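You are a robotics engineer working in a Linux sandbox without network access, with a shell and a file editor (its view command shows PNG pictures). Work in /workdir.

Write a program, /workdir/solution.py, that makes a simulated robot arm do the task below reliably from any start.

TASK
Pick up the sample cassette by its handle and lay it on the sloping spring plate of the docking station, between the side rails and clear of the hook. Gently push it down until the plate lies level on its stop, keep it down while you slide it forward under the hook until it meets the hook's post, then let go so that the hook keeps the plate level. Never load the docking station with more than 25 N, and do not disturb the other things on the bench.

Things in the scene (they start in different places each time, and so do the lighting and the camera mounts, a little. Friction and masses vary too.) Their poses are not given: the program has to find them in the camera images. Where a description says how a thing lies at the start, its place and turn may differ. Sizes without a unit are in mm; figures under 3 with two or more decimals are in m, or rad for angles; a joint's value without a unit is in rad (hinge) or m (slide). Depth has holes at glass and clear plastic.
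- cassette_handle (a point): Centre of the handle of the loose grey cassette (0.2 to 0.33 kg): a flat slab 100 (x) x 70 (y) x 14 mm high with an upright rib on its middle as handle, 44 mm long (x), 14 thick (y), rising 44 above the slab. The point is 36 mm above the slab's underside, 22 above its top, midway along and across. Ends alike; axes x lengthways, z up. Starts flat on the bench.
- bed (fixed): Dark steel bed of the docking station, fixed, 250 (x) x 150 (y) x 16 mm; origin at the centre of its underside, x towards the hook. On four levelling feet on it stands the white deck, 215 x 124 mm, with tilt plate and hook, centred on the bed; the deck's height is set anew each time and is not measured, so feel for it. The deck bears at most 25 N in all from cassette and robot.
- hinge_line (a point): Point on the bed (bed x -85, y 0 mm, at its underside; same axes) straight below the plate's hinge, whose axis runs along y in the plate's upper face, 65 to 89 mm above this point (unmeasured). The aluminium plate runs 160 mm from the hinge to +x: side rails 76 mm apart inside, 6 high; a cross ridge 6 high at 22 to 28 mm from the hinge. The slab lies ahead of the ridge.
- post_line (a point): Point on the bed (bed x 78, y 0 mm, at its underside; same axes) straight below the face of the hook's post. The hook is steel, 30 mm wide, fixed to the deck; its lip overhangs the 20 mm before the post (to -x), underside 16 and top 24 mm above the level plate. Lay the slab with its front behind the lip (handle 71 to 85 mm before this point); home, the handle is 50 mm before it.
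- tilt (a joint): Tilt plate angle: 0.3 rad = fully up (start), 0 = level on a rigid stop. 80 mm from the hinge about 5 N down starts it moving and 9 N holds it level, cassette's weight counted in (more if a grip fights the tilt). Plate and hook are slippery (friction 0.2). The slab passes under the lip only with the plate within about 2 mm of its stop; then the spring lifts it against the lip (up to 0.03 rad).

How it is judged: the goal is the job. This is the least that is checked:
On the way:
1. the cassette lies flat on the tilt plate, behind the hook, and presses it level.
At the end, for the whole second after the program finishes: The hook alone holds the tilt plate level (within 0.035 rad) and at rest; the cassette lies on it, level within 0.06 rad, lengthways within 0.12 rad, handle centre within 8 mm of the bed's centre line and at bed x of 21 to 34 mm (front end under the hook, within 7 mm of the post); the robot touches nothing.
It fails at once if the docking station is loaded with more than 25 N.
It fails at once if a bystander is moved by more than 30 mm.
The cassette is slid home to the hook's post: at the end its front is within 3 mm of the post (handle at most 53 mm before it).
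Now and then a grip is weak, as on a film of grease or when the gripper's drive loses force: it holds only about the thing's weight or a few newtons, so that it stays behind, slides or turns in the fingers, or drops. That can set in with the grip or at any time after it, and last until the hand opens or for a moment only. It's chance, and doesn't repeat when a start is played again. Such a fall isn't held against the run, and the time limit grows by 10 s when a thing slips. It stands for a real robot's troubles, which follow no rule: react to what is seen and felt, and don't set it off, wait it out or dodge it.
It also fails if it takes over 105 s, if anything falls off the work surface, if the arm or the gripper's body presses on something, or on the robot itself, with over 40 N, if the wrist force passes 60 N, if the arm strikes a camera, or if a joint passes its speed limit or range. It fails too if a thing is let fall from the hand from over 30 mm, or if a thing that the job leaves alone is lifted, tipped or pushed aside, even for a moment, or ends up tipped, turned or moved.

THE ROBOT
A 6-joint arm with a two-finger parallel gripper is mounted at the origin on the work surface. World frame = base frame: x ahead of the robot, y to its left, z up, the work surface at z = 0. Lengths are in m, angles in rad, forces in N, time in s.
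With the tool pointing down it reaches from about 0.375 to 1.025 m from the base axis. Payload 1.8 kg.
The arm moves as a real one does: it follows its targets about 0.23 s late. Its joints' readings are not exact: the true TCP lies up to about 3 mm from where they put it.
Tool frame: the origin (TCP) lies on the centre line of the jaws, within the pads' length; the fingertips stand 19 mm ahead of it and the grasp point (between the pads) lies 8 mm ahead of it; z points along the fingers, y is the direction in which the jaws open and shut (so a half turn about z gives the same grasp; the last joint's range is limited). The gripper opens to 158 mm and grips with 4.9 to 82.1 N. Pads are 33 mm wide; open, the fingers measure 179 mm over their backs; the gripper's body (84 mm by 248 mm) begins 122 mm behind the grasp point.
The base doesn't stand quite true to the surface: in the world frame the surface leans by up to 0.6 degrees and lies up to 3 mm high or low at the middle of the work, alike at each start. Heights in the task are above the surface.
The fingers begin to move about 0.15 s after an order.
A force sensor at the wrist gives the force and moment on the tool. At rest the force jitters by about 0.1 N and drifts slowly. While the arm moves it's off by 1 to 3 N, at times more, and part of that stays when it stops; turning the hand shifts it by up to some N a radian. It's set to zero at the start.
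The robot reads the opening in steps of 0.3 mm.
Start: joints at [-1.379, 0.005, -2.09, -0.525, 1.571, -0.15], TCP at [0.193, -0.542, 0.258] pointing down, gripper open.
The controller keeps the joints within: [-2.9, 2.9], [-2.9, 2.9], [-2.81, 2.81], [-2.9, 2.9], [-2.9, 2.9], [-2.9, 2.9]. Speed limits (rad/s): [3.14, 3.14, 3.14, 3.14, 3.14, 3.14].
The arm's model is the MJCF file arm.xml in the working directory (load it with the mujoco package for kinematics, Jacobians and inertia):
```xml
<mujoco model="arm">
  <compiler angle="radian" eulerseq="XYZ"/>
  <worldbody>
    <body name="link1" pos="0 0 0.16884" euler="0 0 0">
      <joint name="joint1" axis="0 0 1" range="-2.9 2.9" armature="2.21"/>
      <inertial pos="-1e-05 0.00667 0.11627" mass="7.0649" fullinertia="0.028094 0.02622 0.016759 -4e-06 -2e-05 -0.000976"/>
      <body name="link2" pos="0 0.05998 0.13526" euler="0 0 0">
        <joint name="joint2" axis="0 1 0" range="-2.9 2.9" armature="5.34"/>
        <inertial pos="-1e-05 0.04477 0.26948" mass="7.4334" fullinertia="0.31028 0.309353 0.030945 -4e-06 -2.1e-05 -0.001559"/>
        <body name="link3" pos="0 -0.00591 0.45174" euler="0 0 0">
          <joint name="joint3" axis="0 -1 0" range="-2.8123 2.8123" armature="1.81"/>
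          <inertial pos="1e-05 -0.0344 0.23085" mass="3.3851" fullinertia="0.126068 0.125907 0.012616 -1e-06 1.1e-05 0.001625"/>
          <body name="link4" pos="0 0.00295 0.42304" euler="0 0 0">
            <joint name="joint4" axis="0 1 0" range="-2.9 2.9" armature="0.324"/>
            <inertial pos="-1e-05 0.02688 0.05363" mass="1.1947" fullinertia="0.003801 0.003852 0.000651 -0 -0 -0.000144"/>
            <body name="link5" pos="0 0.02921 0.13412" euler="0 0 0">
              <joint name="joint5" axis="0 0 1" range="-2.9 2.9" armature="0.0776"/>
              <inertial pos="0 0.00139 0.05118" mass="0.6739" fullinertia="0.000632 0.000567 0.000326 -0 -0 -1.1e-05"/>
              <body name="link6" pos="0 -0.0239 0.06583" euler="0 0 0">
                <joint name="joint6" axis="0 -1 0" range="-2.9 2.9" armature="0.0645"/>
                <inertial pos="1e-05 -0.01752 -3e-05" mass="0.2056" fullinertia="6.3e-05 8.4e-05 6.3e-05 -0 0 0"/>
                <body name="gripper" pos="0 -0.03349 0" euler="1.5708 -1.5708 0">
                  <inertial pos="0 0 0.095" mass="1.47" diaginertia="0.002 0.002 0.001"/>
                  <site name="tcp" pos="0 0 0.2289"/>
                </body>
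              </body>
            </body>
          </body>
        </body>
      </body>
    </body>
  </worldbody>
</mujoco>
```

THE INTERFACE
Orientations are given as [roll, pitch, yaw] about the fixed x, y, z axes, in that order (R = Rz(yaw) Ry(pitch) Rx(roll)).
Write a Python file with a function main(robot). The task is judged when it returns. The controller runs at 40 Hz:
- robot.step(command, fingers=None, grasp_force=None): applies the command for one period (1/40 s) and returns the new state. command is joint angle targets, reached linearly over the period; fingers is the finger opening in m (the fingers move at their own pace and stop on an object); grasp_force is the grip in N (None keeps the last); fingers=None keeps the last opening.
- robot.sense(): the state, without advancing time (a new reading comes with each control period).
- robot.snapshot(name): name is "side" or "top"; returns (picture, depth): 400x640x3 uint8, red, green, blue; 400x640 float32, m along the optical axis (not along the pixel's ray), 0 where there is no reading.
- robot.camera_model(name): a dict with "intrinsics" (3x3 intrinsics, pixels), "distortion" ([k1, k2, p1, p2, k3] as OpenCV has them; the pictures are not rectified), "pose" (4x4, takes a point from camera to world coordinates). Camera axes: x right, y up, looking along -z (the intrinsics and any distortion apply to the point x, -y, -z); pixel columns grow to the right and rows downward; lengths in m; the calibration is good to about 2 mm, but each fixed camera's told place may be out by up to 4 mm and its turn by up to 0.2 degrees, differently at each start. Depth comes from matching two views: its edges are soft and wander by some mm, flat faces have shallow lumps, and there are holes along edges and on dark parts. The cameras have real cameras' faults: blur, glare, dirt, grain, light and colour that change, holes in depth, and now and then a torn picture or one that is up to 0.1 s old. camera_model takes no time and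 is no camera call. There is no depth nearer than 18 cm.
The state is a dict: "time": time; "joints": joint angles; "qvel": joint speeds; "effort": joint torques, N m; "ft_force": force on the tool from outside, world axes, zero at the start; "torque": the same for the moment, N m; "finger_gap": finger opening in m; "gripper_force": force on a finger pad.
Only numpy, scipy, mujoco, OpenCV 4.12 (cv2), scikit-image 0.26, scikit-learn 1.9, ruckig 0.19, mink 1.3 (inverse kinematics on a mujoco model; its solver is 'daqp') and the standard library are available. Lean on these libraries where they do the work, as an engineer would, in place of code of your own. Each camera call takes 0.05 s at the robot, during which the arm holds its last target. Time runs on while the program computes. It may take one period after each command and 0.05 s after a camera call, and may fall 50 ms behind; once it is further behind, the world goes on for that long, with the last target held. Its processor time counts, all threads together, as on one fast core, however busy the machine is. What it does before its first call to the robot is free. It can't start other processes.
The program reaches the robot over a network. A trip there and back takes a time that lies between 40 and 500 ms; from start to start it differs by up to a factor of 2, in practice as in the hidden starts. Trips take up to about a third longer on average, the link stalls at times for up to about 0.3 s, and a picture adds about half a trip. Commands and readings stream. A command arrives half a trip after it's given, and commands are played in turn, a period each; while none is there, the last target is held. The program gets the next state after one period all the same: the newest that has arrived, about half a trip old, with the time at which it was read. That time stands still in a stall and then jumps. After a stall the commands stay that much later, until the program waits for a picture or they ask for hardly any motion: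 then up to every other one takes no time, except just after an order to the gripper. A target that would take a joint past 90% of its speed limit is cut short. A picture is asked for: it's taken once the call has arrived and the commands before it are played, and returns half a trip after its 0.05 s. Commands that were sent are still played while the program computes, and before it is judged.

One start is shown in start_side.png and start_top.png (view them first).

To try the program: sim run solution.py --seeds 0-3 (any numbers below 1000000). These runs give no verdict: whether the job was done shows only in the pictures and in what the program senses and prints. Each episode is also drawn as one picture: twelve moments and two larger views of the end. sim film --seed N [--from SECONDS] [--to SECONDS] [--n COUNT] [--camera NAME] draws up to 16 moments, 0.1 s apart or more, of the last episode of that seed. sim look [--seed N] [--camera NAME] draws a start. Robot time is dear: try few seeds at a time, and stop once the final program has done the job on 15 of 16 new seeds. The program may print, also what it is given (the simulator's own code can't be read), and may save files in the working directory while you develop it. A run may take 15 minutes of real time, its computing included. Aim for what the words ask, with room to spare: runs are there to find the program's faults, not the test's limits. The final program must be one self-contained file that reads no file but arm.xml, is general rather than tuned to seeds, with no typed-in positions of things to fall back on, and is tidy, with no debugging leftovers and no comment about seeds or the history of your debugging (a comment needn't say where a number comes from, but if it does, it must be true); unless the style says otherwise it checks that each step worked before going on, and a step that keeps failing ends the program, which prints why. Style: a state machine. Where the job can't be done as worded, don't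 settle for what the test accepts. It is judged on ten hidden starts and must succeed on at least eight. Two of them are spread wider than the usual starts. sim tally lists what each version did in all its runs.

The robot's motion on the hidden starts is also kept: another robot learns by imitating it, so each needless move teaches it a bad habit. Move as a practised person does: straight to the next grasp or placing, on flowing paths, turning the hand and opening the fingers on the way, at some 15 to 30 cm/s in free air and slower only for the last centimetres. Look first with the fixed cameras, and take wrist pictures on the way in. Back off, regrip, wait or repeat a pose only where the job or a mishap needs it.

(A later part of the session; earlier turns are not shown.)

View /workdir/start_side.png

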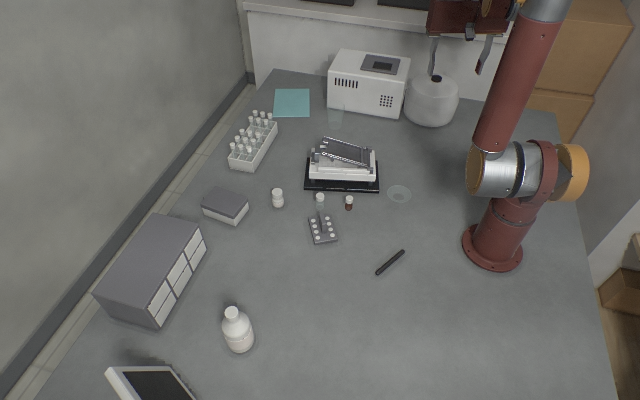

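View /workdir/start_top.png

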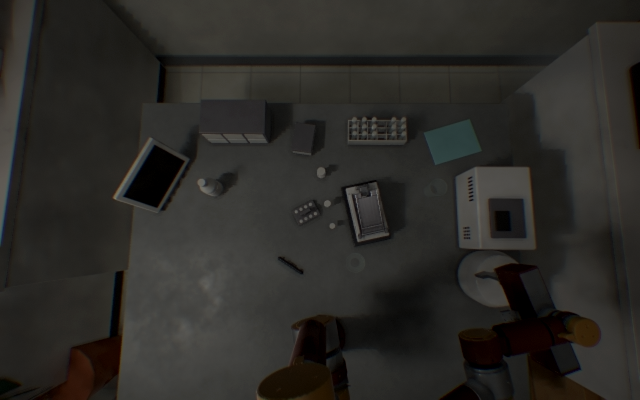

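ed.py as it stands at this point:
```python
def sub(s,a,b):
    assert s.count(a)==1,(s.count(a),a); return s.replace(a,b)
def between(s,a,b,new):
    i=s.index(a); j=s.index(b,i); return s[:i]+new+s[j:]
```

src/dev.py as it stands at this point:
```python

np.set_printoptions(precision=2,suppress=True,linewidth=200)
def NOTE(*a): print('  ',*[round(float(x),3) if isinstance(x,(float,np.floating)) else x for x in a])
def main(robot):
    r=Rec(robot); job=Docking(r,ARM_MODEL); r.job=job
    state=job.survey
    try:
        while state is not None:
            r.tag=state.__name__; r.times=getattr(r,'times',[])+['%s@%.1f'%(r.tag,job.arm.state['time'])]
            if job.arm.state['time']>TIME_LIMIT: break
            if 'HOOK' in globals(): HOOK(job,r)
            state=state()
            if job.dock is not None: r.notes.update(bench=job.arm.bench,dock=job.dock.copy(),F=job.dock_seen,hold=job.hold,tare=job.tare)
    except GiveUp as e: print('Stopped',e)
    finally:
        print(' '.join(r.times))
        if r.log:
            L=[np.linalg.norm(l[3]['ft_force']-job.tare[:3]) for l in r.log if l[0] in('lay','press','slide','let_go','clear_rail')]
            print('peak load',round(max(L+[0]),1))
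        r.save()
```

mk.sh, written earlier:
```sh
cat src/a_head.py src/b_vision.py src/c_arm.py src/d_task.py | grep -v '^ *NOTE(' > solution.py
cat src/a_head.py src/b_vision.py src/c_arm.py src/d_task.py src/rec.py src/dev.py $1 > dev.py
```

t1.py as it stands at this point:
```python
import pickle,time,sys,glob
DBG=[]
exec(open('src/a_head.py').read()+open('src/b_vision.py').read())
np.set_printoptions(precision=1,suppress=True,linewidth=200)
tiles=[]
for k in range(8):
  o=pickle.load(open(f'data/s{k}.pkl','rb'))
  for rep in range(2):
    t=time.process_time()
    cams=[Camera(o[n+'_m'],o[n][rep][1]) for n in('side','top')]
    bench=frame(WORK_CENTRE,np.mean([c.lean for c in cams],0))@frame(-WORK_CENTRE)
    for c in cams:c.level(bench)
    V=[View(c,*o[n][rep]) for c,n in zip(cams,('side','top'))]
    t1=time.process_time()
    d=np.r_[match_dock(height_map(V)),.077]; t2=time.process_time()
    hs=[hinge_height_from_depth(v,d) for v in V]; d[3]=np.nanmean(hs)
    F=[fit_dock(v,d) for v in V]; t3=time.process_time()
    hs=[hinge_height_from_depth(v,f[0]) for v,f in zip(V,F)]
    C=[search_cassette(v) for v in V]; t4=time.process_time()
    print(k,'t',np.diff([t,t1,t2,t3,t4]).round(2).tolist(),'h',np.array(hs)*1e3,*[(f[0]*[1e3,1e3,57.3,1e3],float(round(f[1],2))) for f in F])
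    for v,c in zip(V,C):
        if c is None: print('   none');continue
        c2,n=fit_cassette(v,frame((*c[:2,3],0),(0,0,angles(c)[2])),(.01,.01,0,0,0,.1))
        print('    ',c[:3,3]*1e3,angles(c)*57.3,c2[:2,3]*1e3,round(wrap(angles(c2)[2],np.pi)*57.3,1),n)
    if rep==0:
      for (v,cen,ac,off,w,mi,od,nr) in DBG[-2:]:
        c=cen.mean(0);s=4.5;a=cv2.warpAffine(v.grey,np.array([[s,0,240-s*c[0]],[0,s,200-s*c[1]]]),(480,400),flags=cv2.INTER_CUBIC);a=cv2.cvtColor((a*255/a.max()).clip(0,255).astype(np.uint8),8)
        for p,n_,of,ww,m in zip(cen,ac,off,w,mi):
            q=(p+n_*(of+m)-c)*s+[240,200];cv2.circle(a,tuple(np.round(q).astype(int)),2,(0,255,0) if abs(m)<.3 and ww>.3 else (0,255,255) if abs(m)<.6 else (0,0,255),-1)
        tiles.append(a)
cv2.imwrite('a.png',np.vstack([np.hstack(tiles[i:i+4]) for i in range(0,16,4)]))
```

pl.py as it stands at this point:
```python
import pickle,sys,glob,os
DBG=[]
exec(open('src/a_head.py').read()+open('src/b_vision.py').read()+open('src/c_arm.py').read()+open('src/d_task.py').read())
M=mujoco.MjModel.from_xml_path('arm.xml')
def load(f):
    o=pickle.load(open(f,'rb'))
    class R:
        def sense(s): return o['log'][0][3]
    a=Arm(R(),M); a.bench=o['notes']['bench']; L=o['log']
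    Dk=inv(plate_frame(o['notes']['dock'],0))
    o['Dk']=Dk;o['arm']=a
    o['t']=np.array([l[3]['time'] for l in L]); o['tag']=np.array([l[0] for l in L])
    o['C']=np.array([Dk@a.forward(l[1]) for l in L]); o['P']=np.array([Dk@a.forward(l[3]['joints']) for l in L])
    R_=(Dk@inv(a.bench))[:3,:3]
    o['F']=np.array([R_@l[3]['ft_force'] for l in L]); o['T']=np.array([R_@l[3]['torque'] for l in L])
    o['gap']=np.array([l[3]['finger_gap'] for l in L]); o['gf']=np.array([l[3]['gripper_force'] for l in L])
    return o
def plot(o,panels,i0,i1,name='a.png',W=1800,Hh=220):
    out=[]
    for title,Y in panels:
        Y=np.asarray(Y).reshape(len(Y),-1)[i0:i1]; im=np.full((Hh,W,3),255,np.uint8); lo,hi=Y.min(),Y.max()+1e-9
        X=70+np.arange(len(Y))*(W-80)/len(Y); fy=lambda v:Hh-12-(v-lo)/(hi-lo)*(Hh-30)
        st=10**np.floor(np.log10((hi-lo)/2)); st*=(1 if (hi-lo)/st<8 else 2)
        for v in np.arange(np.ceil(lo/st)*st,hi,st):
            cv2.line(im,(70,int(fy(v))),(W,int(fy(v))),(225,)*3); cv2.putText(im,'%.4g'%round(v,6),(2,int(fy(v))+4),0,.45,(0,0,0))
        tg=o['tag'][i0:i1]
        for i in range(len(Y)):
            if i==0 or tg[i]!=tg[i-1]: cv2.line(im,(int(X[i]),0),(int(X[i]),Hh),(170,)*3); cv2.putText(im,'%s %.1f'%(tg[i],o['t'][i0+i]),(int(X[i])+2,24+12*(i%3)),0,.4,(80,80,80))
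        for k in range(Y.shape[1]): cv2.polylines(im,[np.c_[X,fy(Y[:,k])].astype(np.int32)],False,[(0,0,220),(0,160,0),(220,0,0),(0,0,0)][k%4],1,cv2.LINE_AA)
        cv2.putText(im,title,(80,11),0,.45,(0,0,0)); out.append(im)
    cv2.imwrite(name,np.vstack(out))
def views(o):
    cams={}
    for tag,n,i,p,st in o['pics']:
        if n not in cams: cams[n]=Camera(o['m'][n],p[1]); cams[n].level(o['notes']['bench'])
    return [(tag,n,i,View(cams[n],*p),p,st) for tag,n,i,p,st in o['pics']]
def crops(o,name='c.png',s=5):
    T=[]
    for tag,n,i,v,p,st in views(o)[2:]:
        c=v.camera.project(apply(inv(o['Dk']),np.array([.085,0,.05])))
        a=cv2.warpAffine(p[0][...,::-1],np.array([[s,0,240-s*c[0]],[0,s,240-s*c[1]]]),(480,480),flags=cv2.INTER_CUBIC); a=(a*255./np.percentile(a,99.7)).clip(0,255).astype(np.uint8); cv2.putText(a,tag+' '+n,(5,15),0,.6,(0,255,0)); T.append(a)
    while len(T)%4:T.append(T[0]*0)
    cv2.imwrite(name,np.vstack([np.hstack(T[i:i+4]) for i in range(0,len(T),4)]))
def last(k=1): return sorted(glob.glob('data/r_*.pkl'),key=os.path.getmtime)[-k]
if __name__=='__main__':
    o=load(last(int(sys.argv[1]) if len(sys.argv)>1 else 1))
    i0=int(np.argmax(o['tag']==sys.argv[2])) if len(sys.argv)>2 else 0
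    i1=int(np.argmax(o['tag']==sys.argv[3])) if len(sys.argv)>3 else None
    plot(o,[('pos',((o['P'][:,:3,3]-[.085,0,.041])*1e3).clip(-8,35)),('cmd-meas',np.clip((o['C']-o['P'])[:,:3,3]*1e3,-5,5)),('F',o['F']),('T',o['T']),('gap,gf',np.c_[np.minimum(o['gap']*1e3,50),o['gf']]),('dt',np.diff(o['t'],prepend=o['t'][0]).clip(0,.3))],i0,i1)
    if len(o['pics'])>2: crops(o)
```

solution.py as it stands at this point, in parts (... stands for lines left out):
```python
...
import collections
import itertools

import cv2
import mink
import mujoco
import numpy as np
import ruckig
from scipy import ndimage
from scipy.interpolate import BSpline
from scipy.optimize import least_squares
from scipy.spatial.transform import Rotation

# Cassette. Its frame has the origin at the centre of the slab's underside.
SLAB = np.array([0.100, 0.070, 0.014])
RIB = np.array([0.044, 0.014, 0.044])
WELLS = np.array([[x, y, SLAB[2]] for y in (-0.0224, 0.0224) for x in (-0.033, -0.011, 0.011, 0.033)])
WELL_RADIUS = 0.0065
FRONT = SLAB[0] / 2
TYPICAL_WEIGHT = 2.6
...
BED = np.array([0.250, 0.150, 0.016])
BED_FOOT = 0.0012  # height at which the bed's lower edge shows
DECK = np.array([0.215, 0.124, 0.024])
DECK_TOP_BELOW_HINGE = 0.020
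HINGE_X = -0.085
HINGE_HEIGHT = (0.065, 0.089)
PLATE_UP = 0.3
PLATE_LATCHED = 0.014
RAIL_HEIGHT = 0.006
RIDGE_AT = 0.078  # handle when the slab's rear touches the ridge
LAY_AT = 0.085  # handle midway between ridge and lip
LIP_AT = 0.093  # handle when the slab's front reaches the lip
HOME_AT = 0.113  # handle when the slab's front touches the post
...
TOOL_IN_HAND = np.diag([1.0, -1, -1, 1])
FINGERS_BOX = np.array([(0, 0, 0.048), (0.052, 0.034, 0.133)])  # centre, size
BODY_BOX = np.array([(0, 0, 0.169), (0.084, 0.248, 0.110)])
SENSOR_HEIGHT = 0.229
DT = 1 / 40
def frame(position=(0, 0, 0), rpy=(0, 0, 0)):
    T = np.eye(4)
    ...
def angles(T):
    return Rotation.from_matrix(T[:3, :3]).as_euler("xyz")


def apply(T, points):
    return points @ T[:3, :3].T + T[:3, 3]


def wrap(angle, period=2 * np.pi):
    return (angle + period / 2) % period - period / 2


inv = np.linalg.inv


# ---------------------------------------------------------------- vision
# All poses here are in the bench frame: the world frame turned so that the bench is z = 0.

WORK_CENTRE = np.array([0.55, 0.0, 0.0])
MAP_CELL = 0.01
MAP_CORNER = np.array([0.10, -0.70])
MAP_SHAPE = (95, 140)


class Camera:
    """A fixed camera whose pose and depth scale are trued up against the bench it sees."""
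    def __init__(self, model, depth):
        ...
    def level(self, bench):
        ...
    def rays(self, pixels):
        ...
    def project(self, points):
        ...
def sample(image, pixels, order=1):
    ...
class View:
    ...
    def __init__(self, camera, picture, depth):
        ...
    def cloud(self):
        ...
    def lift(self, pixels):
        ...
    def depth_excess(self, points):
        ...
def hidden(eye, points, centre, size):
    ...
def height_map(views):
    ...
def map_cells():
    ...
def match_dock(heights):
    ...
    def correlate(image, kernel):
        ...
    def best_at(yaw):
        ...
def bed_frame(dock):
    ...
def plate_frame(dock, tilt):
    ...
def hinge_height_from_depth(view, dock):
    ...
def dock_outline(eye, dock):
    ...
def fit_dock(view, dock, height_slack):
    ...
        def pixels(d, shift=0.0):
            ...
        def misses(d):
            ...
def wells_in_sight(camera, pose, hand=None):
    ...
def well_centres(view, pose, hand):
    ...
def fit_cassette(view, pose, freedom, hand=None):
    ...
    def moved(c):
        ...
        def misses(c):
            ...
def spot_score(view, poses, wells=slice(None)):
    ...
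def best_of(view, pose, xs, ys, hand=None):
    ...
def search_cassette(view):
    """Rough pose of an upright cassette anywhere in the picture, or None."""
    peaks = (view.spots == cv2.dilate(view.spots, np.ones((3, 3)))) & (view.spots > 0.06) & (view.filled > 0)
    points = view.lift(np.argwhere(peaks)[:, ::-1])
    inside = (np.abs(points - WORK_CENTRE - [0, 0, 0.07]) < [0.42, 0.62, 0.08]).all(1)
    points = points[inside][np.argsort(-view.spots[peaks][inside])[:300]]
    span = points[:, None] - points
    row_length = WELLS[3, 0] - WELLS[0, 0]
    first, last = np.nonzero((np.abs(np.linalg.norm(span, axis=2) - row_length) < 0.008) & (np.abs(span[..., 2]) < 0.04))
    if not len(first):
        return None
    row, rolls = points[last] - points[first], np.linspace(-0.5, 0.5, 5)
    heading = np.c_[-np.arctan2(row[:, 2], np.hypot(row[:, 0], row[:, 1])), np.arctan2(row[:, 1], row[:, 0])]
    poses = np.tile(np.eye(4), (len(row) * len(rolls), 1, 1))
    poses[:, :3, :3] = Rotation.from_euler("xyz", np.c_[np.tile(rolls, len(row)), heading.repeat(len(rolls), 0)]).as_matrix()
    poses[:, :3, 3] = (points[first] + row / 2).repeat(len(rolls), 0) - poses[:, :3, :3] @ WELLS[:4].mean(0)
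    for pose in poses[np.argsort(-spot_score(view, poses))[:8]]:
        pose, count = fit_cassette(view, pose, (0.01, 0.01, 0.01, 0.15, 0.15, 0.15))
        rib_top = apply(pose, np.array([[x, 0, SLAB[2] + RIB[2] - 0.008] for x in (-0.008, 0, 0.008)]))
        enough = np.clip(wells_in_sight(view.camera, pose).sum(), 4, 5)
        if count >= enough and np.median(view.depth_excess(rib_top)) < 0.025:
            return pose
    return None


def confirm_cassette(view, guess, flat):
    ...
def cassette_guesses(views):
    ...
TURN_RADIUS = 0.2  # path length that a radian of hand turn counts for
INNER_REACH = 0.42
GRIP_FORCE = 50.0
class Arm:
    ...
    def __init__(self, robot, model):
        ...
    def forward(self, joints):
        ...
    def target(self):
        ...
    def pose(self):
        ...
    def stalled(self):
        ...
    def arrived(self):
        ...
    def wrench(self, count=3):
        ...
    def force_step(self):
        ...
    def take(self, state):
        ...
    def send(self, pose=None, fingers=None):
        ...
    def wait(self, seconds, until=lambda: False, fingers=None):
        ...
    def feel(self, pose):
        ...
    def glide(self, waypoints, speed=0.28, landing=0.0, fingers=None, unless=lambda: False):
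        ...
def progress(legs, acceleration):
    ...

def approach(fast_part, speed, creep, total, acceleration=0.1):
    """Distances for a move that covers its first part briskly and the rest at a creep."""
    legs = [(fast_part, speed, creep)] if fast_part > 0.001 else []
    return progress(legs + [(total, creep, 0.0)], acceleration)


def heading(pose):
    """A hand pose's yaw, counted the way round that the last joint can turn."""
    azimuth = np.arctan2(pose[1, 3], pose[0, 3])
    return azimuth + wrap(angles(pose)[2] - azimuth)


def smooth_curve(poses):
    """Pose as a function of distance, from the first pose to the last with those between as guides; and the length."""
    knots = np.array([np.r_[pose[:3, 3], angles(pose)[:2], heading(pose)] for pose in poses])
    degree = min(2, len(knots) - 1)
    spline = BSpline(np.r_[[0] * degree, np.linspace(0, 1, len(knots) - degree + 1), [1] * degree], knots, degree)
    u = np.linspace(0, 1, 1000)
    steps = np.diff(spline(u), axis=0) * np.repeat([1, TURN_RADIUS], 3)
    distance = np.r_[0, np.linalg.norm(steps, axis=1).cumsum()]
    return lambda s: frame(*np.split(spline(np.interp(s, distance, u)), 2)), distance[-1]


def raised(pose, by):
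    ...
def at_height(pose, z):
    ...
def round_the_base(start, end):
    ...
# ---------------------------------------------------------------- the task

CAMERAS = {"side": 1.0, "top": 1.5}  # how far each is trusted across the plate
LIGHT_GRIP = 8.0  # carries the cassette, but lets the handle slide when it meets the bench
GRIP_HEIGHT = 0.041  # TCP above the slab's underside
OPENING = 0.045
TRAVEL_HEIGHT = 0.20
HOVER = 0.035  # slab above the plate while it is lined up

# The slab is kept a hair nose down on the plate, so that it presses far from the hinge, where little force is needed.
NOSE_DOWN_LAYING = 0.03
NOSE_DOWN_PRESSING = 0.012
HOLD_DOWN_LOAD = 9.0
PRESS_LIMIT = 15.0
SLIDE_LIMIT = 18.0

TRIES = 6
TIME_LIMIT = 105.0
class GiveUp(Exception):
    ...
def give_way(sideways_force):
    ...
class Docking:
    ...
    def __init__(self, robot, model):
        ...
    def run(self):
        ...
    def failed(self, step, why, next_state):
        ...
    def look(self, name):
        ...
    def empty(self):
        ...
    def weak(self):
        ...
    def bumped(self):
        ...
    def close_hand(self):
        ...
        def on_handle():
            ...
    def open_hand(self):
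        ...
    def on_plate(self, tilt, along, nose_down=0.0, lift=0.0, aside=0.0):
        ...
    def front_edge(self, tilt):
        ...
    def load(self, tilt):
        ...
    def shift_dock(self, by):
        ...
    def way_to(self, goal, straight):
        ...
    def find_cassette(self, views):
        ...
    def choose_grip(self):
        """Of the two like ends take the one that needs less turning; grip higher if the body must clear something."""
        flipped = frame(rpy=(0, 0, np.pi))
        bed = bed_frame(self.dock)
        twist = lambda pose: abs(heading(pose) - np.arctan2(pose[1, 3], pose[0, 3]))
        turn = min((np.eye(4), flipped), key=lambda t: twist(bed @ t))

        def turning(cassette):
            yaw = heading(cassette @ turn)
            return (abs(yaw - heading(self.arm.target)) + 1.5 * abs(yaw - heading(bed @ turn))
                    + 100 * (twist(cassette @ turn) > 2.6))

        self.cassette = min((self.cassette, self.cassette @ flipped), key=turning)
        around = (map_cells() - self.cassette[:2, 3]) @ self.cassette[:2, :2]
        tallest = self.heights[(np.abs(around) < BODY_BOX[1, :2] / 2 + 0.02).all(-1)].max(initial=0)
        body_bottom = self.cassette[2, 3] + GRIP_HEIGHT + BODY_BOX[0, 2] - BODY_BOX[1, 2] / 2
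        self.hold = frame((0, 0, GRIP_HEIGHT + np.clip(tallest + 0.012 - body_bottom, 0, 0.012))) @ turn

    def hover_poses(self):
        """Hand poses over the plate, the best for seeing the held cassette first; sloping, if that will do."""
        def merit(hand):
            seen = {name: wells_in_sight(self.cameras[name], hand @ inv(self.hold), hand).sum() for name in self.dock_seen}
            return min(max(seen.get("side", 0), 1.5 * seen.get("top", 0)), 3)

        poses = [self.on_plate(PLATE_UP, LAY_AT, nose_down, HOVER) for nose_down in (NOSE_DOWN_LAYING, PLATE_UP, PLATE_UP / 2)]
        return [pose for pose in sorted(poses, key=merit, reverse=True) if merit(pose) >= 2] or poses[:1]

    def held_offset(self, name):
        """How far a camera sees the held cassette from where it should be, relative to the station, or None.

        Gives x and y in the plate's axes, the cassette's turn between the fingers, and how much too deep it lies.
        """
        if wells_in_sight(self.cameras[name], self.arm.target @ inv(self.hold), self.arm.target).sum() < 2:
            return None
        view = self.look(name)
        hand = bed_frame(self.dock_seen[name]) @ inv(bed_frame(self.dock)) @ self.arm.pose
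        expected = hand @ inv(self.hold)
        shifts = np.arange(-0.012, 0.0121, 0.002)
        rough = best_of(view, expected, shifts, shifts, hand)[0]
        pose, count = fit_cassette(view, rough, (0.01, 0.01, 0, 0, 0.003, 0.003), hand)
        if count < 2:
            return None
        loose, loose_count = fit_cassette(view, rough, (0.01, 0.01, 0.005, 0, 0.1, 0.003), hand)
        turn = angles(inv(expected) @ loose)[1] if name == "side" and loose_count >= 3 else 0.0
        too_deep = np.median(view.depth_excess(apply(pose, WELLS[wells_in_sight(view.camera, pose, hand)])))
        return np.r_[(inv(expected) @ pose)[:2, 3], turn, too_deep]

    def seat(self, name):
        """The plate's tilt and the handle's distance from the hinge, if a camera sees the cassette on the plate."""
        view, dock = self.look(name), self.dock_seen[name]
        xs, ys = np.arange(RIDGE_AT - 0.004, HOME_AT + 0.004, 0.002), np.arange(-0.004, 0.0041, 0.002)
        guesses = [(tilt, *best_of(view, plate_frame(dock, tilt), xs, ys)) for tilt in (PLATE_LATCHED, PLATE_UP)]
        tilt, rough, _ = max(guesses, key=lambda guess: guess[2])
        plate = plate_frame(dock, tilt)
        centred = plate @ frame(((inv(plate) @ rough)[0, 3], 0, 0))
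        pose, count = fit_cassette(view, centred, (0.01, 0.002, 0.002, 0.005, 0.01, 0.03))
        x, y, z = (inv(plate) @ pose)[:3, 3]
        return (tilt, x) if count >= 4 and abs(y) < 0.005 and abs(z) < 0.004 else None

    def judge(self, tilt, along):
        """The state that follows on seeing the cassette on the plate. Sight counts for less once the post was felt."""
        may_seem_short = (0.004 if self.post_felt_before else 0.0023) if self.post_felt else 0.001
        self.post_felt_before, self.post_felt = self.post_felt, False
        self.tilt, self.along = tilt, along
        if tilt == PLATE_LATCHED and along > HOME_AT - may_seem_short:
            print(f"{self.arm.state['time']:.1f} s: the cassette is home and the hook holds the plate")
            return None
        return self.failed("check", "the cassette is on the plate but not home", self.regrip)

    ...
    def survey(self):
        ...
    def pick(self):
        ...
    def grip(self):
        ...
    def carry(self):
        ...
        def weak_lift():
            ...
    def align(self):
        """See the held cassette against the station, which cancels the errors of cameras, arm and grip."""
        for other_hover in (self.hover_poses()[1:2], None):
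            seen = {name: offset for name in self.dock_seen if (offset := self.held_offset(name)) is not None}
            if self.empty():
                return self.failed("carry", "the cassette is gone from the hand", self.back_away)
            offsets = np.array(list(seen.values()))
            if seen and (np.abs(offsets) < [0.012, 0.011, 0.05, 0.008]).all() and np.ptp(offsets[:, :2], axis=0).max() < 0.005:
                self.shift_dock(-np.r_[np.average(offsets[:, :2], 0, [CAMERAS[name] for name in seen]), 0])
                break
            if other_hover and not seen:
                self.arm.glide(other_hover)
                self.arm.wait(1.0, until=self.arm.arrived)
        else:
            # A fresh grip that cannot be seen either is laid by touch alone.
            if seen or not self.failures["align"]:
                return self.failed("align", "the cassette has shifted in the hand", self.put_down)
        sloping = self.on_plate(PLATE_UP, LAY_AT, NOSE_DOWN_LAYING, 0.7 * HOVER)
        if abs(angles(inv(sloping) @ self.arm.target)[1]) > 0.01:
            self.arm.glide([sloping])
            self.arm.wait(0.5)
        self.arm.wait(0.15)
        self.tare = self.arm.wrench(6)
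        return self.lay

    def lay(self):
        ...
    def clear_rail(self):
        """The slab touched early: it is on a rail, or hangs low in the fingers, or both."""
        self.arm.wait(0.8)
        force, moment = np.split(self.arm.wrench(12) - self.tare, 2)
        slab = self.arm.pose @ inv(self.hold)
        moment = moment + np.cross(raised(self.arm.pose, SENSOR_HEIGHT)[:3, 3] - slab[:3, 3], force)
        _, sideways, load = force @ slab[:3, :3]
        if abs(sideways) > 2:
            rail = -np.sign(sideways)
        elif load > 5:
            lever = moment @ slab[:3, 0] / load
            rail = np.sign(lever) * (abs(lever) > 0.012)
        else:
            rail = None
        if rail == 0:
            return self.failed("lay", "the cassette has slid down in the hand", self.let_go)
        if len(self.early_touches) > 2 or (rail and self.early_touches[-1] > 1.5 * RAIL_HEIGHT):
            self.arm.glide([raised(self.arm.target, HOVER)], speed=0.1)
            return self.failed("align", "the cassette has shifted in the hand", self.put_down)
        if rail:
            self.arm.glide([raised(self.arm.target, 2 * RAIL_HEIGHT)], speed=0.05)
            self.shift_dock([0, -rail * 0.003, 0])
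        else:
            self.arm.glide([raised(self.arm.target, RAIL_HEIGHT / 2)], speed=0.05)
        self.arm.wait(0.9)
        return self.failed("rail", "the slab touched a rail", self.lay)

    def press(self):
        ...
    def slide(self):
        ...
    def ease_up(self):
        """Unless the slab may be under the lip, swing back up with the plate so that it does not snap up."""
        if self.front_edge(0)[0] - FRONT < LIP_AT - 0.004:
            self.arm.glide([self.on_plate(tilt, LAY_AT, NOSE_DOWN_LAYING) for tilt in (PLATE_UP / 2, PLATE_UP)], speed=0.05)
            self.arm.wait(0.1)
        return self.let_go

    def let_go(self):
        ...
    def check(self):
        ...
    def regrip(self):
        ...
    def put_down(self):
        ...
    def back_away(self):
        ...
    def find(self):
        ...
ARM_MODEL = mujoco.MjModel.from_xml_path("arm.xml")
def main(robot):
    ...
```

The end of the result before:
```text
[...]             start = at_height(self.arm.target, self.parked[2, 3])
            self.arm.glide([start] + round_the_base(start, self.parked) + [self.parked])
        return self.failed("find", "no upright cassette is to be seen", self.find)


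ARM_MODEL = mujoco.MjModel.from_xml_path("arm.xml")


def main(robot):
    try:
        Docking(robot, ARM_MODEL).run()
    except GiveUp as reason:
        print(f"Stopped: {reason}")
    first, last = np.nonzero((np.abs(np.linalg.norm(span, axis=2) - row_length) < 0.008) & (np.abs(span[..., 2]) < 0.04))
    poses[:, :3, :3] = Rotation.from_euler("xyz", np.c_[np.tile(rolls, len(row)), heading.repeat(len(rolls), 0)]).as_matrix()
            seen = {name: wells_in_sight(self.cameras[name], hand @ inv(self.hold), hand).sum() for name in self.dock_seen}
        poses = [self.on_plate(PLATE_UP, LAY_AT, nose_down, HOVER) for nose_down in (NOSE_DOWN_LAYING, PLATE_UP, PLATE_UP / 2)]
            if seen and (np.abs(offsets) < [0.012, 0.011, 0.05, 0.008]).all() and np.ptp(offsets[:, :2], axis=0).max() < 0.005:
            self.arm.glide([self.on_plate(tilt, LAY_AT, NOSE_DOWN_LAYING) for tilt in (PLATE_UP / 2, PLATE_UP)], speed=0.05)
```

```bash
cd /workdir; python - <<'E'
from ed import *
s=open('src/b_vision.py').read()
s=sub(s,"    first, last = np.nonzero((np.abs(np.linalg.norm(span, axis=2) - row_length) < 0.008) & (np.abs(span[..., 2]) < 0.04))\n","    row_ends = np.abs(np.linalg.norm(span, axis=2) - row_length) < 0.008\n    first, last = np.nonzero(row_ends & (np.abs(span[..., 2]) < 0.04))\n")
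s=sub(s,"    heading = np.c_[-np.arctan2","    pitch_yaw = np.c_[-np.arctan2")
s=sub(s,'''    poses[:, :3, :3] = Rotation.from_euler("xyz", np.c_[np.tile(rolls, len(row)), heading.repeat(len(rolls), 0)]).as_matrix()
''','''    rpy = np.c_[np.tile(rolls, len(row)), pitch_yaw.repeat(len(rolls), 0)]
    poses[:, :3, :3] = Rotation.from_euler("xyz", rpy).as_matrix()
''')
s=sub(s,"WORK_CENTRE = np.array([0.55, 0.0, 0.0])\n","WORK_CENTRE = np.array([0.55, 0.0, 0.0])  # middle of the region that is searched\n")
open('src/b_vision.py','w').write(s)

s=open('src/c_arm.py').read()
s=between(s,"def heading","def smooth_curve",'''def azimuth(pose):
    return np.arctan2(pose[1, 3], pose[0, 3])


def twist(pose):
    """How far a hand pose has the last joint turned from its middle."""
    return wrap(angles(pose)[2] - azimuth(pose))


def heading(pose):
    """A hand pose's yaw, counted the way round that the last joint can turn."""
    return azimuth(pose) + twist(pose)


''')
open('src/c_arm.py','w').write(s)

s=open('src/a_head.py').read()
s=sub(s,"def wrap(angle, period=2 * np.pi):\n    return (angle + period / 2) % period - period / 2\n","def wrap(angle):\n    return (angle + np.pi) % (2 * np.pi) - np.pi\n")
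s=sub(s,"\n\ninv = np.linalg.inv\n","")
s=sub(s,"import ruckig\n","import ruckig\nfrom numpy.linalg import inv\n")
open('src/a_head.py','w').write(s)

s=open('src/d_task.py').read()
s=sub(s,'''        twist = lambda pose: abs(heading(pose) - np.arctan2(pose[1, 3], pose[0, 3]))
        turn = min((np.eye(4), flipped), key=lambda t: twist(bed @ t))
''','''        turn = min((np.eye(4), flipped), key=lambda t: abs(twist(bed @ t)))
''')
s=sub(s,"100 * (twist(cassette @ turn) > 2.6)","100 * (abs(twist(cassette @ turn)) > 2.6)")
s=between(s,"        def merit(hand):","        return [pose for pose in sorted",'''        def merit(hand):
            return min(3, max(CAMERAS[name] * self.wells_seen(name, hand) for name in self.dock_seen))

        attitudes = (NOSE_DOWN_LAYING, PLATE_UP, PLATE_UP / 2)
        poses = [self.on_plate(PLATE_UP, LAY_AT, nose_down, HOVER) for nose_down in attitudes]
''')
s=sub(s,"    def hover_poses(self):",'''    def wells_seen(self, name, hand):
        return wells_in_sight(self.cameras[name], hand @ inv(self.hold), hand).sum()

    def hover_poses(self):''')
s=sub(s,"if wells_in_sight(self.cameras[name], self.arm.target @ inv(self.hold), self.arm.target).sum() < 2:","if self.wells_seen(name, self.arm.target) < 2:")
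s=sub(s,"turn, too_deep]","turn, max(too_deep, 0)]")
s=sub(s,'''        for other_hover in (''','''        slack = 1.6 if self.failures["align"] else 1.0
        for other_hover in (''')
s=sub(s,'''            if seen and (np.abs(offsets) < [0.012, 0.011, 0.05, 0.008]).all() and np.ptp(offsets[:, :2], axis=0).max() < 0.005:
''','''            if (seen and (np.abs(offsets) < slack * HELD_TOLERANCE).all()
                    and np.ptp(offsets[:, :2], axis=0).max() < slack * 0.005):
''')
s=sub(s,"while it is lined up\n","while it is lined up\nHELD_TOLERANCE = np.array([0.012, 0.011, 0.06, 0.008])  # x, y, turn, depth; beyond it the cassette has slipped\n")
s=sub(s,'''            self.arm.glide([self.on_plate(tilt, LAY_AT, NOSE_DOWN_LAYING) for tilt in (PLATE_UP / 2, PLATE_UP)], speed=0.05)
''','''            tilts = ((self.tilt + PLATE_UP) / 2, PLATE_UP)
            self.arm.glide([self.on_plate(tilt, self.along, NOSE_DOWN_LAYING) for tilt in tilts], speed=0.05)
''')
s=sub(s,'''            print(f"{self.arm.state['time']:.1f} s: the cassette is home and the hook holds the plate")
''','''            print(f"{self.arm.state['time']:.1f} s: the hook holds the plate and the cassette is home, "
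                  f"{1000 * (HOME_AT - along):.1f} mm from the post by sight")
''')
s=sub(s,'''        self.arm.wait(0.8)
        force, moment''','''        self.arm.wait(0.8)
        force, moment''')
s=sub(s,"        if abs(sideways) > 2:\n","        # The side that the rail is on; 0 if the slab bears evenly, None if it has slid in and hardly bears.\n        if abs(sideways) > 2:\n")
open('src/d_task.py','w').write(s)
E
sh mk.sh; awk 'length>120' solution.py
cat > t13.py <<'E'
import numpy as np, solution as S
from solution import *
np.set_printoptions(precision=2,suppress=True,linewidth=200)
class R:
    def __init__(s): s.q=np.array([-1.379,.005,-2.0997,-.5187,1.571,-.15]); s.Q=[s.q]; s.t=0
    def sense(s): return dict(time=s.t,joints=s.q,ft_force=np.zeros(3),torque=np.zeros(3),finger_gap=.014,gripper_force=50.)
    def step(s,q,**k): s.q=np.array(q); s.Q.append(s.q); s.t+=DT; return s.sense()
rng=np.random.default_rng(0); rows=[]
for n in range(120):
    sg=rng.choice([-1,1]); pol=lambda r,a:(r*np.cos(a),r*np.sin(a))
    d=np.r_[pol(rng.uniform(.42,.76),sg*rng.uniform(.05,.8)),rng.uniform(-.6,.6),rng.uniform(.065,.089)]
    c=frame((*pol(rng.uniform(.38,.78),-sg*rng.uniform(.05,.8)),0),(0,0,rng.uniform(-3.14,3.14)))
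    if np.hypot(*(c[:2,3]-d[:2]))<.22: continue
    r=R(); j=Docking(r,ARM_MODEL); j.dock=d; j.cassette=c; j.heights=np.zeros(MAP_SHAPE); j.choose_grip(); a=j.arm
    err=[];P=[]; send=a.send
    def s2(pose=None,fingers=None):
        send(pose,fingers)
        if pose is not None: err.append(np.linalg.norm((a.target-pose)[:3,3])); P.append(a.target[:3,3])
    a.send=s2
    a.glide(j.way_to(c0:=j.cassette@j.hold,.07),landing=.02); k=len(P)
    a.glide([raised(a.target,.05)]+j.way_to(j.on_plate(.3,LAY_AT,.03,HOVER),.015)); k2=len(P)
    a.glide([j.on_plate(.3,LAY_AT,.03)]); a.glide([j.on_plate(0,LAY_AT)]); a.glide([j.on_plate(0,HOME_AT)]); a.glide([raised(a.target,.11)])
    Q=np.array(r.Q); P=np.array(P); loc=apply(inv(bed_frame(d)),P[:k]); over=(abs(loc[:,0])<.13)&(abs(loc[:,1])<.1)
    rows.append([np.hypot(*d[:2]),np.hypot(*c[:2,3]),max(err)*1e3,abs(np.diff(Q,axis=0)).max()/DT,abs(Q[:,2]).max(),abs(Q[:,5]).max(),abs(Q[:,3]).max(),loc[over,2].min(initial=1)-.019,np.linalg.norm(np.diff(P,axis=0),axis=1).max()/DT])
A=np.array(rows); print(len(A),'max',A.max(0),'min',A.min(0)); print(A[np.argsort(-A[:,4])[:8]])
E
python t13.py
```

```text
114 max [0.76 0.78 2.49 1.76 2.81 2.32 1.5  0.98 0.28] min [0.42 0.38 0.   0.65 2.16 0.17 0.97 0.17 0.28]
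[[0.42 0.43 2.49 1.32 2.81 0.61 1.38 0.19 0.28]
 [0.42 0.53 0.   1.16 2.79 1.52 1.29 0.21 0.28]
 [0.43 0.61 0.   1.76 2.78 1.52 1.3  0.17 0.28]
 [0.43 0.41 0.   1.34 2.76 1.32 1.37 0.98 0.28]
 [0.45 0.65 0.   1.29 2.75 1.26 1.36 0.2  0.28]
 [0.48 0.38 0.   1.46 2.74 0.17 1.5  0.98 0.28]
 [0.44 0.78 0.   0.98 2.74 0.92 1.25 0.21 0.28]
 [0.67 0.39 0.   1.45 2.74 1.77 1.4  0.98 0.28]]
```

```bash
cd /workdir; sim run solution.py --seeds 100-107
```

```text
seed 100: ran (34.07 s, 0.34 s of it while the program computed)
  peaks (forces smoothed over 0.04 s; joint_speed as a share of its limit): {'wrist_N': 13.56, 'joint_speed': 0.41}
  printed:
    25.9 s, check: the cassette is on the plate but not home
    32.6 s: the hook holds the plate and the cassette is home, 2.6 mm from the post by sight
seed 101: ran (26.55 s, 0.33 s of it while the program computed)
  peaks (forces smoothed over 0.04 s; joint_speed as a share of its limit): {'wrist_N': 13.35, 'joint_speed': 0.38}
  printed:
    25.1 s: the hook holds the plate and the cassette is home, 0.4 mm from the post by sight
seed 102: ran (27.78 s, 0.37 s of it while the program computed)
  peaks (forces smoothed over 0.04 s; joint_speed as a share of its limit): {'wrist_N': 14.16, 'joint_speed': 0.29}
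  printed:
    26.4 s: the hook holds the plate and the cassette is home, 0.1 mm from the post by sight
seed 103: ran (26.8 s, 0.35 s of it while the program computed)
  peaks (forces smoothed over 0.04 s; joint_speed as a share of its limit): {'wrist_N': 13.44, 'joint_speed': 0.31}
  printed:
    25.4 s: the hook holds the plate and the cassette is home, 0.6 mm from the post by sight
seed 104: ran (25.84 s, 0.37 s of it while the program computed)
  peaks (forces smoothed over 0.04 s; joint_speed as a share of its limit): {'wrist_N': 12.81, 'joint_speed': 0.32}
  printed:
    24.4 s: the hook holds the plate and the cassette is home, 0.3 mm from the post by sight
seed 105: ran (26.6 s, 0.39 s of it while the program computed)
  peaks (forces smoothed over 0.04 s; joint_speed as a share of its limit): {'wrist_N': 13.4, 'joint_speed': 0.45}
  printed:
    25.2 s: the hook holds the plate and the cassette is home, 0.3 mm from the post by sight
seed 106: ran (25.78 s, 0.33 s of it while the program computed)
  peaks (forces smoothed over 0.04 s; joint_speed as a share of its limit): {'wrist_N': 12.42, 'joint_speed': 0.38}
  printed:
    24.4 s: the hook holds the plate and the cassette is home, 0.8 mm from the post by sight
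seed 107: ran (26.56 s, 0.34 s of it while the program computed)
  peaks (forces smoothed over 0.04 s; joint_speed as a share of its limit): {'wrist_N': 11.84, 'joint_speed': 0.22}
  printed:
    25.2 s: the hook holds the plate and the cassette is home, 1.5 mm from the post by sight
seed 100 drawn, picture: /workdir/pics/film_59_100.png
seed 101 drawn, picture: /workdir/pics/film_59_101.png
seed 102 drawn, picture: /workdir/pics/film_59_102.png
seed 103 drawn, picture: /workdir/pics/film_59_103.png
seed 104 drawn, picture: /workdir/pics/film_59_104.png
seed 105 drawn, picture: /workdir/pics/film_59_105.png
seed 106 drawn, picture: /workdir/pics/film_59_106.png
seed 107 drawn, picture: /workdir/pics/film_59_107.png
8 run
```

```bash
cd /workdir; cat > src/h.py <<'E'
def HOOK(job,r):
    if r.tag=='check' and not r.notes.get('pk'):
        r.notes['pk']=1; job.seat('side'); job.arm.glide([at_height(job.arm.target,.26),job.parked]); job.arm.wait(.5)
        for n in('top','side','top','side'): job.seat(n)
        raise GiveUp('looked')
E
sh mk.sh src/h.py; sim run dev.py --seeds 100; python - <<'E'
from pl import *
o=load(last()); crops(o,s=8)
i0=int(np.argmax(o['tag']=='slide'))
plot(o,[('x',((o['P'][:,0,3]-.085)*1e3).clip(15,35)),('F',o['F']),('T',o['T'])],i0,i0+330,Hh=170)
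E
```

View /workdir/c.png

View /workdir/a.png

View /workdir/pics/film_59_105.png

```text
seed 100: ran (32.51 s, 0.33 s of it while the program computed)
  peaks (forces smoothed over 0.04 s; joint_speed as a share of its limit): {'wrist_N': 5.27, 'joint_speed': 0.41}
  printed:
       dock [ 609.5  -157.73 6056.2    72.31] [ 605.87 -163.18 6054.44   72.31] 0.98 0.96 73.096
       pick [479.72 305.11   0.  ] [ 0.    0.   -1.93] 0.041
       held side 5 [-0.19  0.08] -0.02 -0.015
       touch -1.785 -4.595
    20.9 s, press: the stop was not felt; the handle slides in the fingers
       seat side 0.3 5 76.54 2.416 0.548
       seat top 0.3 8 77.569 0.971 -0.524
       seat side 0.3 5 76.605 2.189 0.365
       seat top 0.3 8 77.595 0.994 -0.268
       seat side 0.3 5 76.818 1.612 -0.304
    Stopped looked
    survey@0.0 pick@0.0 grip@5.8 carry@6.5 align@10.3 lay@10.9 press@14.2 ease_up@20.9 let_go@22.6 check@25.4
    peak load 8.2
    saved data/r_378259_53.pkl
seed 100 drawn, picture: /workdir/pics/film_60_100.png
1 run
```

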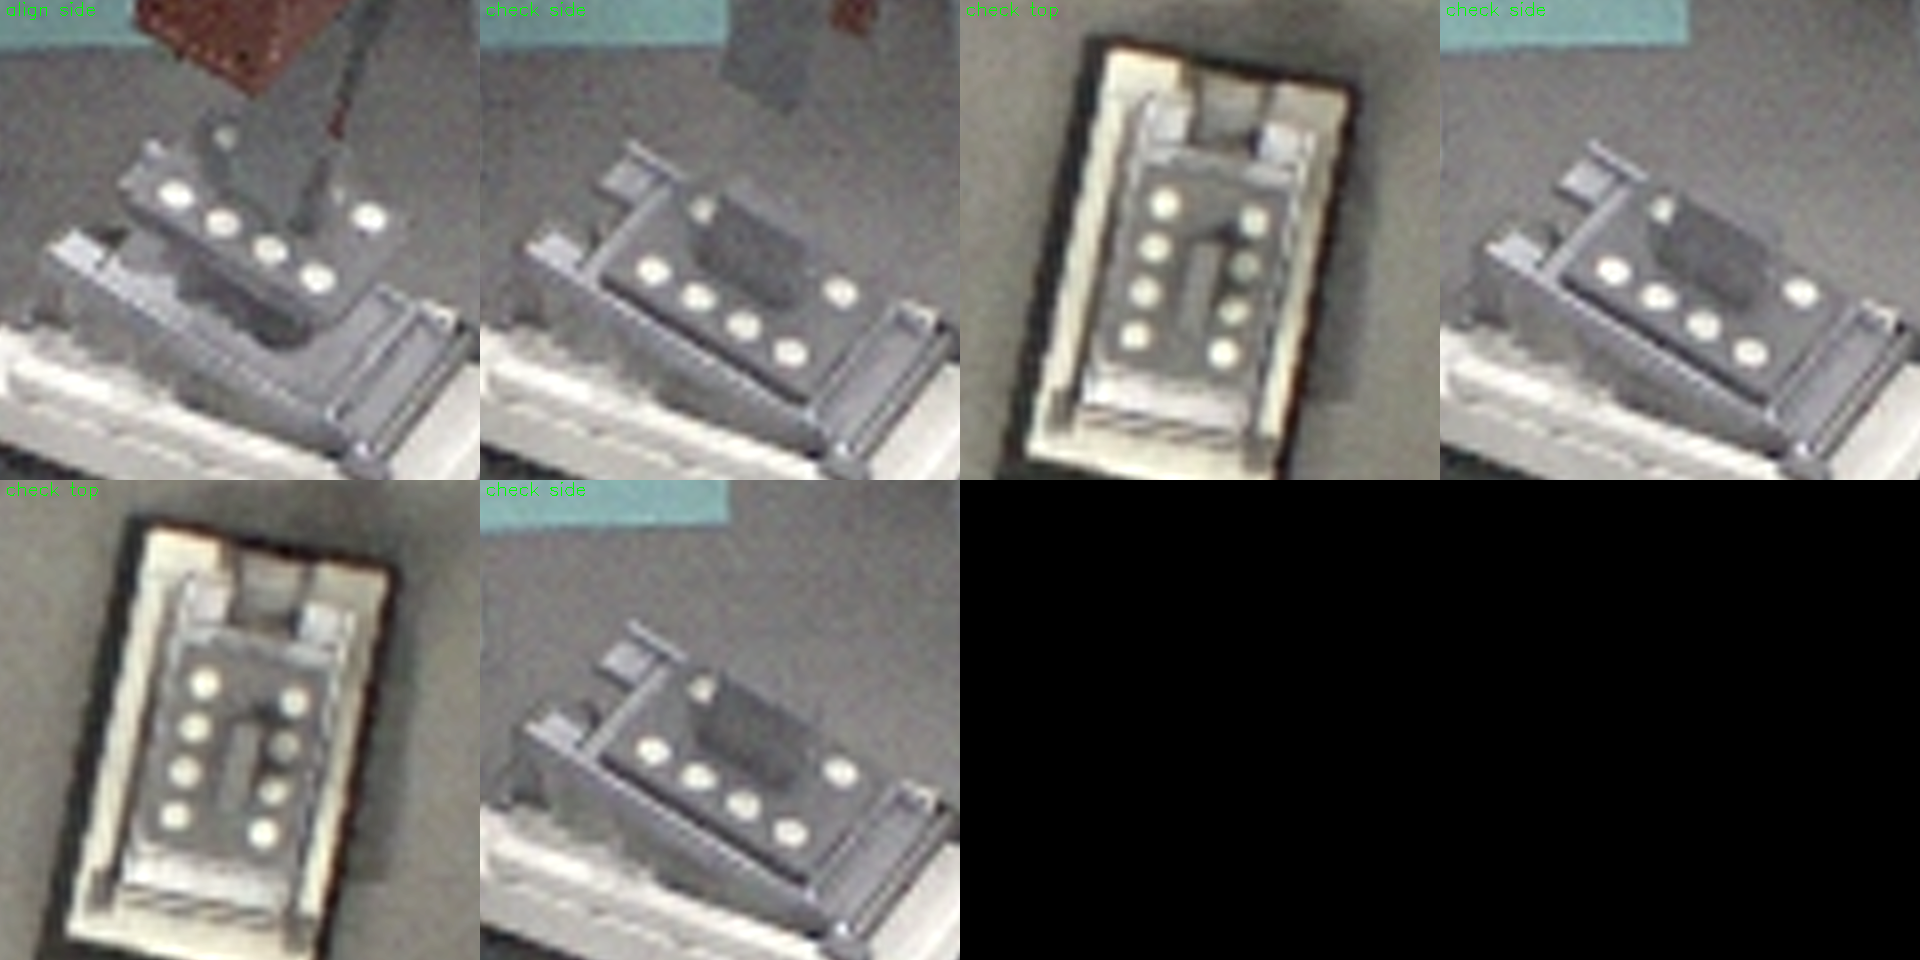

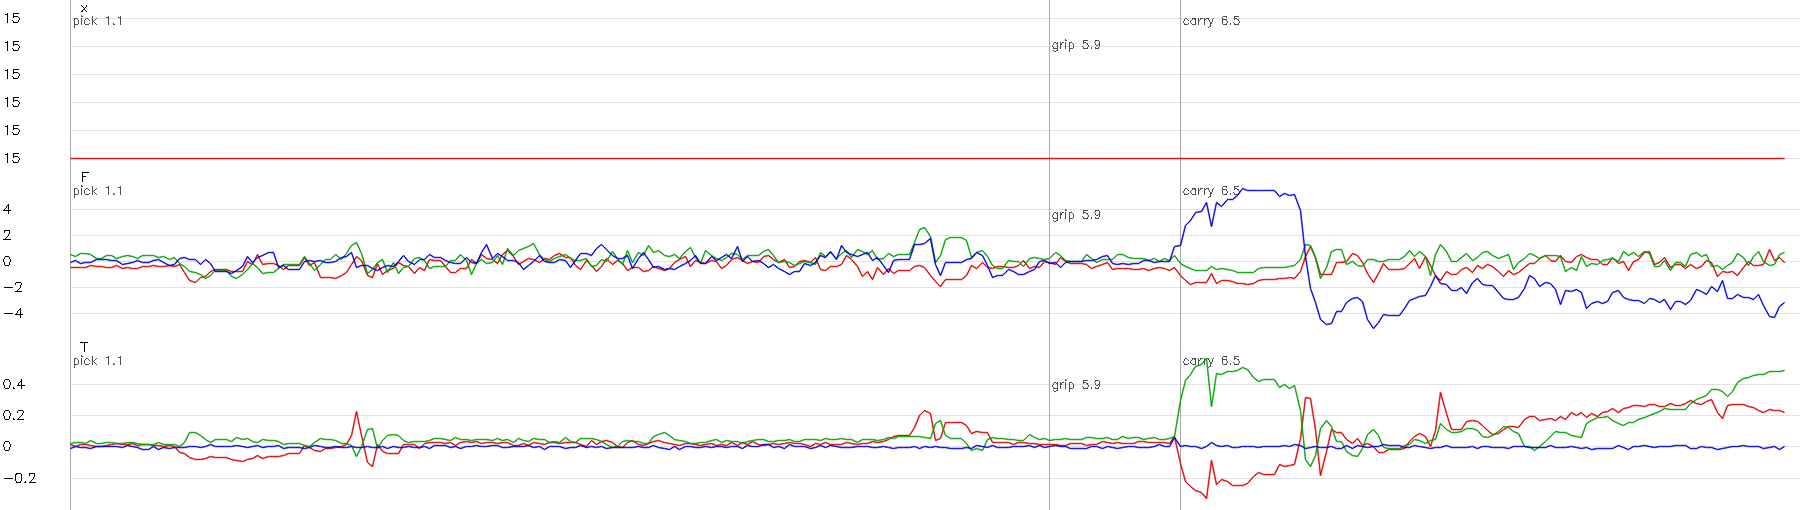

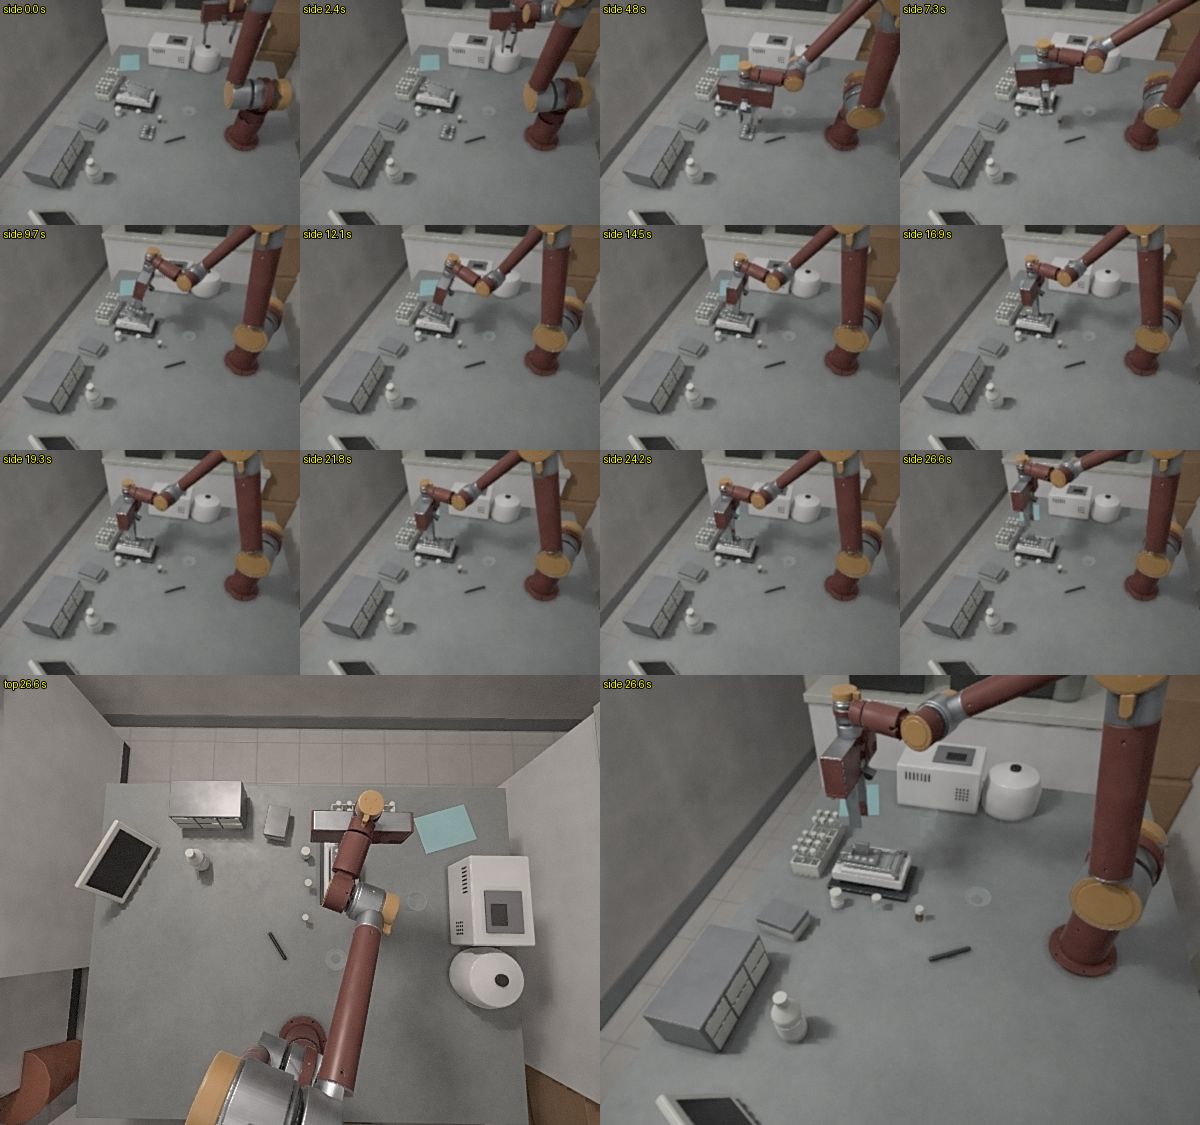

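```bash
cd /workdir; sed -i 's/else 0.0023) if self.post_felt/else 0.0028) if self.post_felt/; s/abs(y) < 0.005 and abs(z) < 0.004 else None/abs(y) < 0.006 and abs(z) < 0.005 else None/' src/d_task.py; sh mk.sh; sim run solution.py --seeds 200-207 | grep -v drawn
```

```text
seed 200: ran (25.92 s, 0.34 s of it while the program computed)
  peaks (forces smoothed over 0.04 s; joint_speed as a share of its limit): {'wrist_N': 12.52, 'joint_speed': 0.18}
  printed:
    24.5 s: the hook holds the plate and the cassette is home, 1.5 mm from the post by sight
seed 201: ran (26.01 s, 0.33 s of it while the program computed)
  peaks (forces smoothed over 0.04 s; joint_speed as a share of its limit): {'wrist_N': 11.09, 'joint_speed': 0.32}
  printed:
    24.6 s: the hook holds the plate and the cassette is home, 1.5 mm from the post by sight
seed 202: ran (26.64 s, 0.4 s of it while the program computed)
  peaks (forces smoothed over 0.04 s; joint_speed as a share of its limit): {'wrist_N': 11.97, 'joint_speed': 0.21}
  printed:
    25.3 s: the hook holds the plate and the cassette is home, 1.2 mm from the post by sight
seed 203: ran (26.42 s, 0.32 s of it while the program computed)
  peaks (forces smoothed over 0.04 s; joint_speed as a share of its limit): {'wrist_N': 13.35, 'joint_speed': 0.28}
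  printed:
    25.0 s: the hook holds the plate and the cassette is home, 0.8 mm from the post by sight
seed 204: ran (27.05 s, 0.36 s of it while the program computed)
  peaks (forces smoothed over 0.04 s; joint_speed as a share of its limit): {'wrist_N': 12.39, 'joint_speed': 0.22}
  printed:
    25.6 s: the hook holds the plate and the cassette is home, 1.4 mm from the post by sight
seed 205: ran (27.34 s, 0.34 s of it while the program computed)
  peaks (forces smoothed over 0.04 s; joint_speed as a share of its limit): {'wrist_N': 13.23, 'joint_speed': 0.32}
  printed:
    25.9 s: the hook holds the plate and the cassette is home, 0.6 mm from the post by sight
seed 206: ran (25.43 s, 0.33 s of it while the program computed)
  peaks (forces smoothed over 0.04 s; joint_speed as a share of its limit): {'wrist_N': 11.98, 'joint_speed': 0.41}
  printed:
    24.1 s: the hook holds the plate and the cassette is home, 1.0 mm from the post by sight
seed 207: ran (28.84 s, 0.33 s of it while the program computed)
  peaks (forces smoothed over 0.04 s; joint_speed as a share of its limit): {'wrist_N': 13.38, 'joint_speed': 0.44}
  printed:
    27.4 s: the hook holds the plate and the cassette is home, 0.5 mm from the post by sight
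8 run
```

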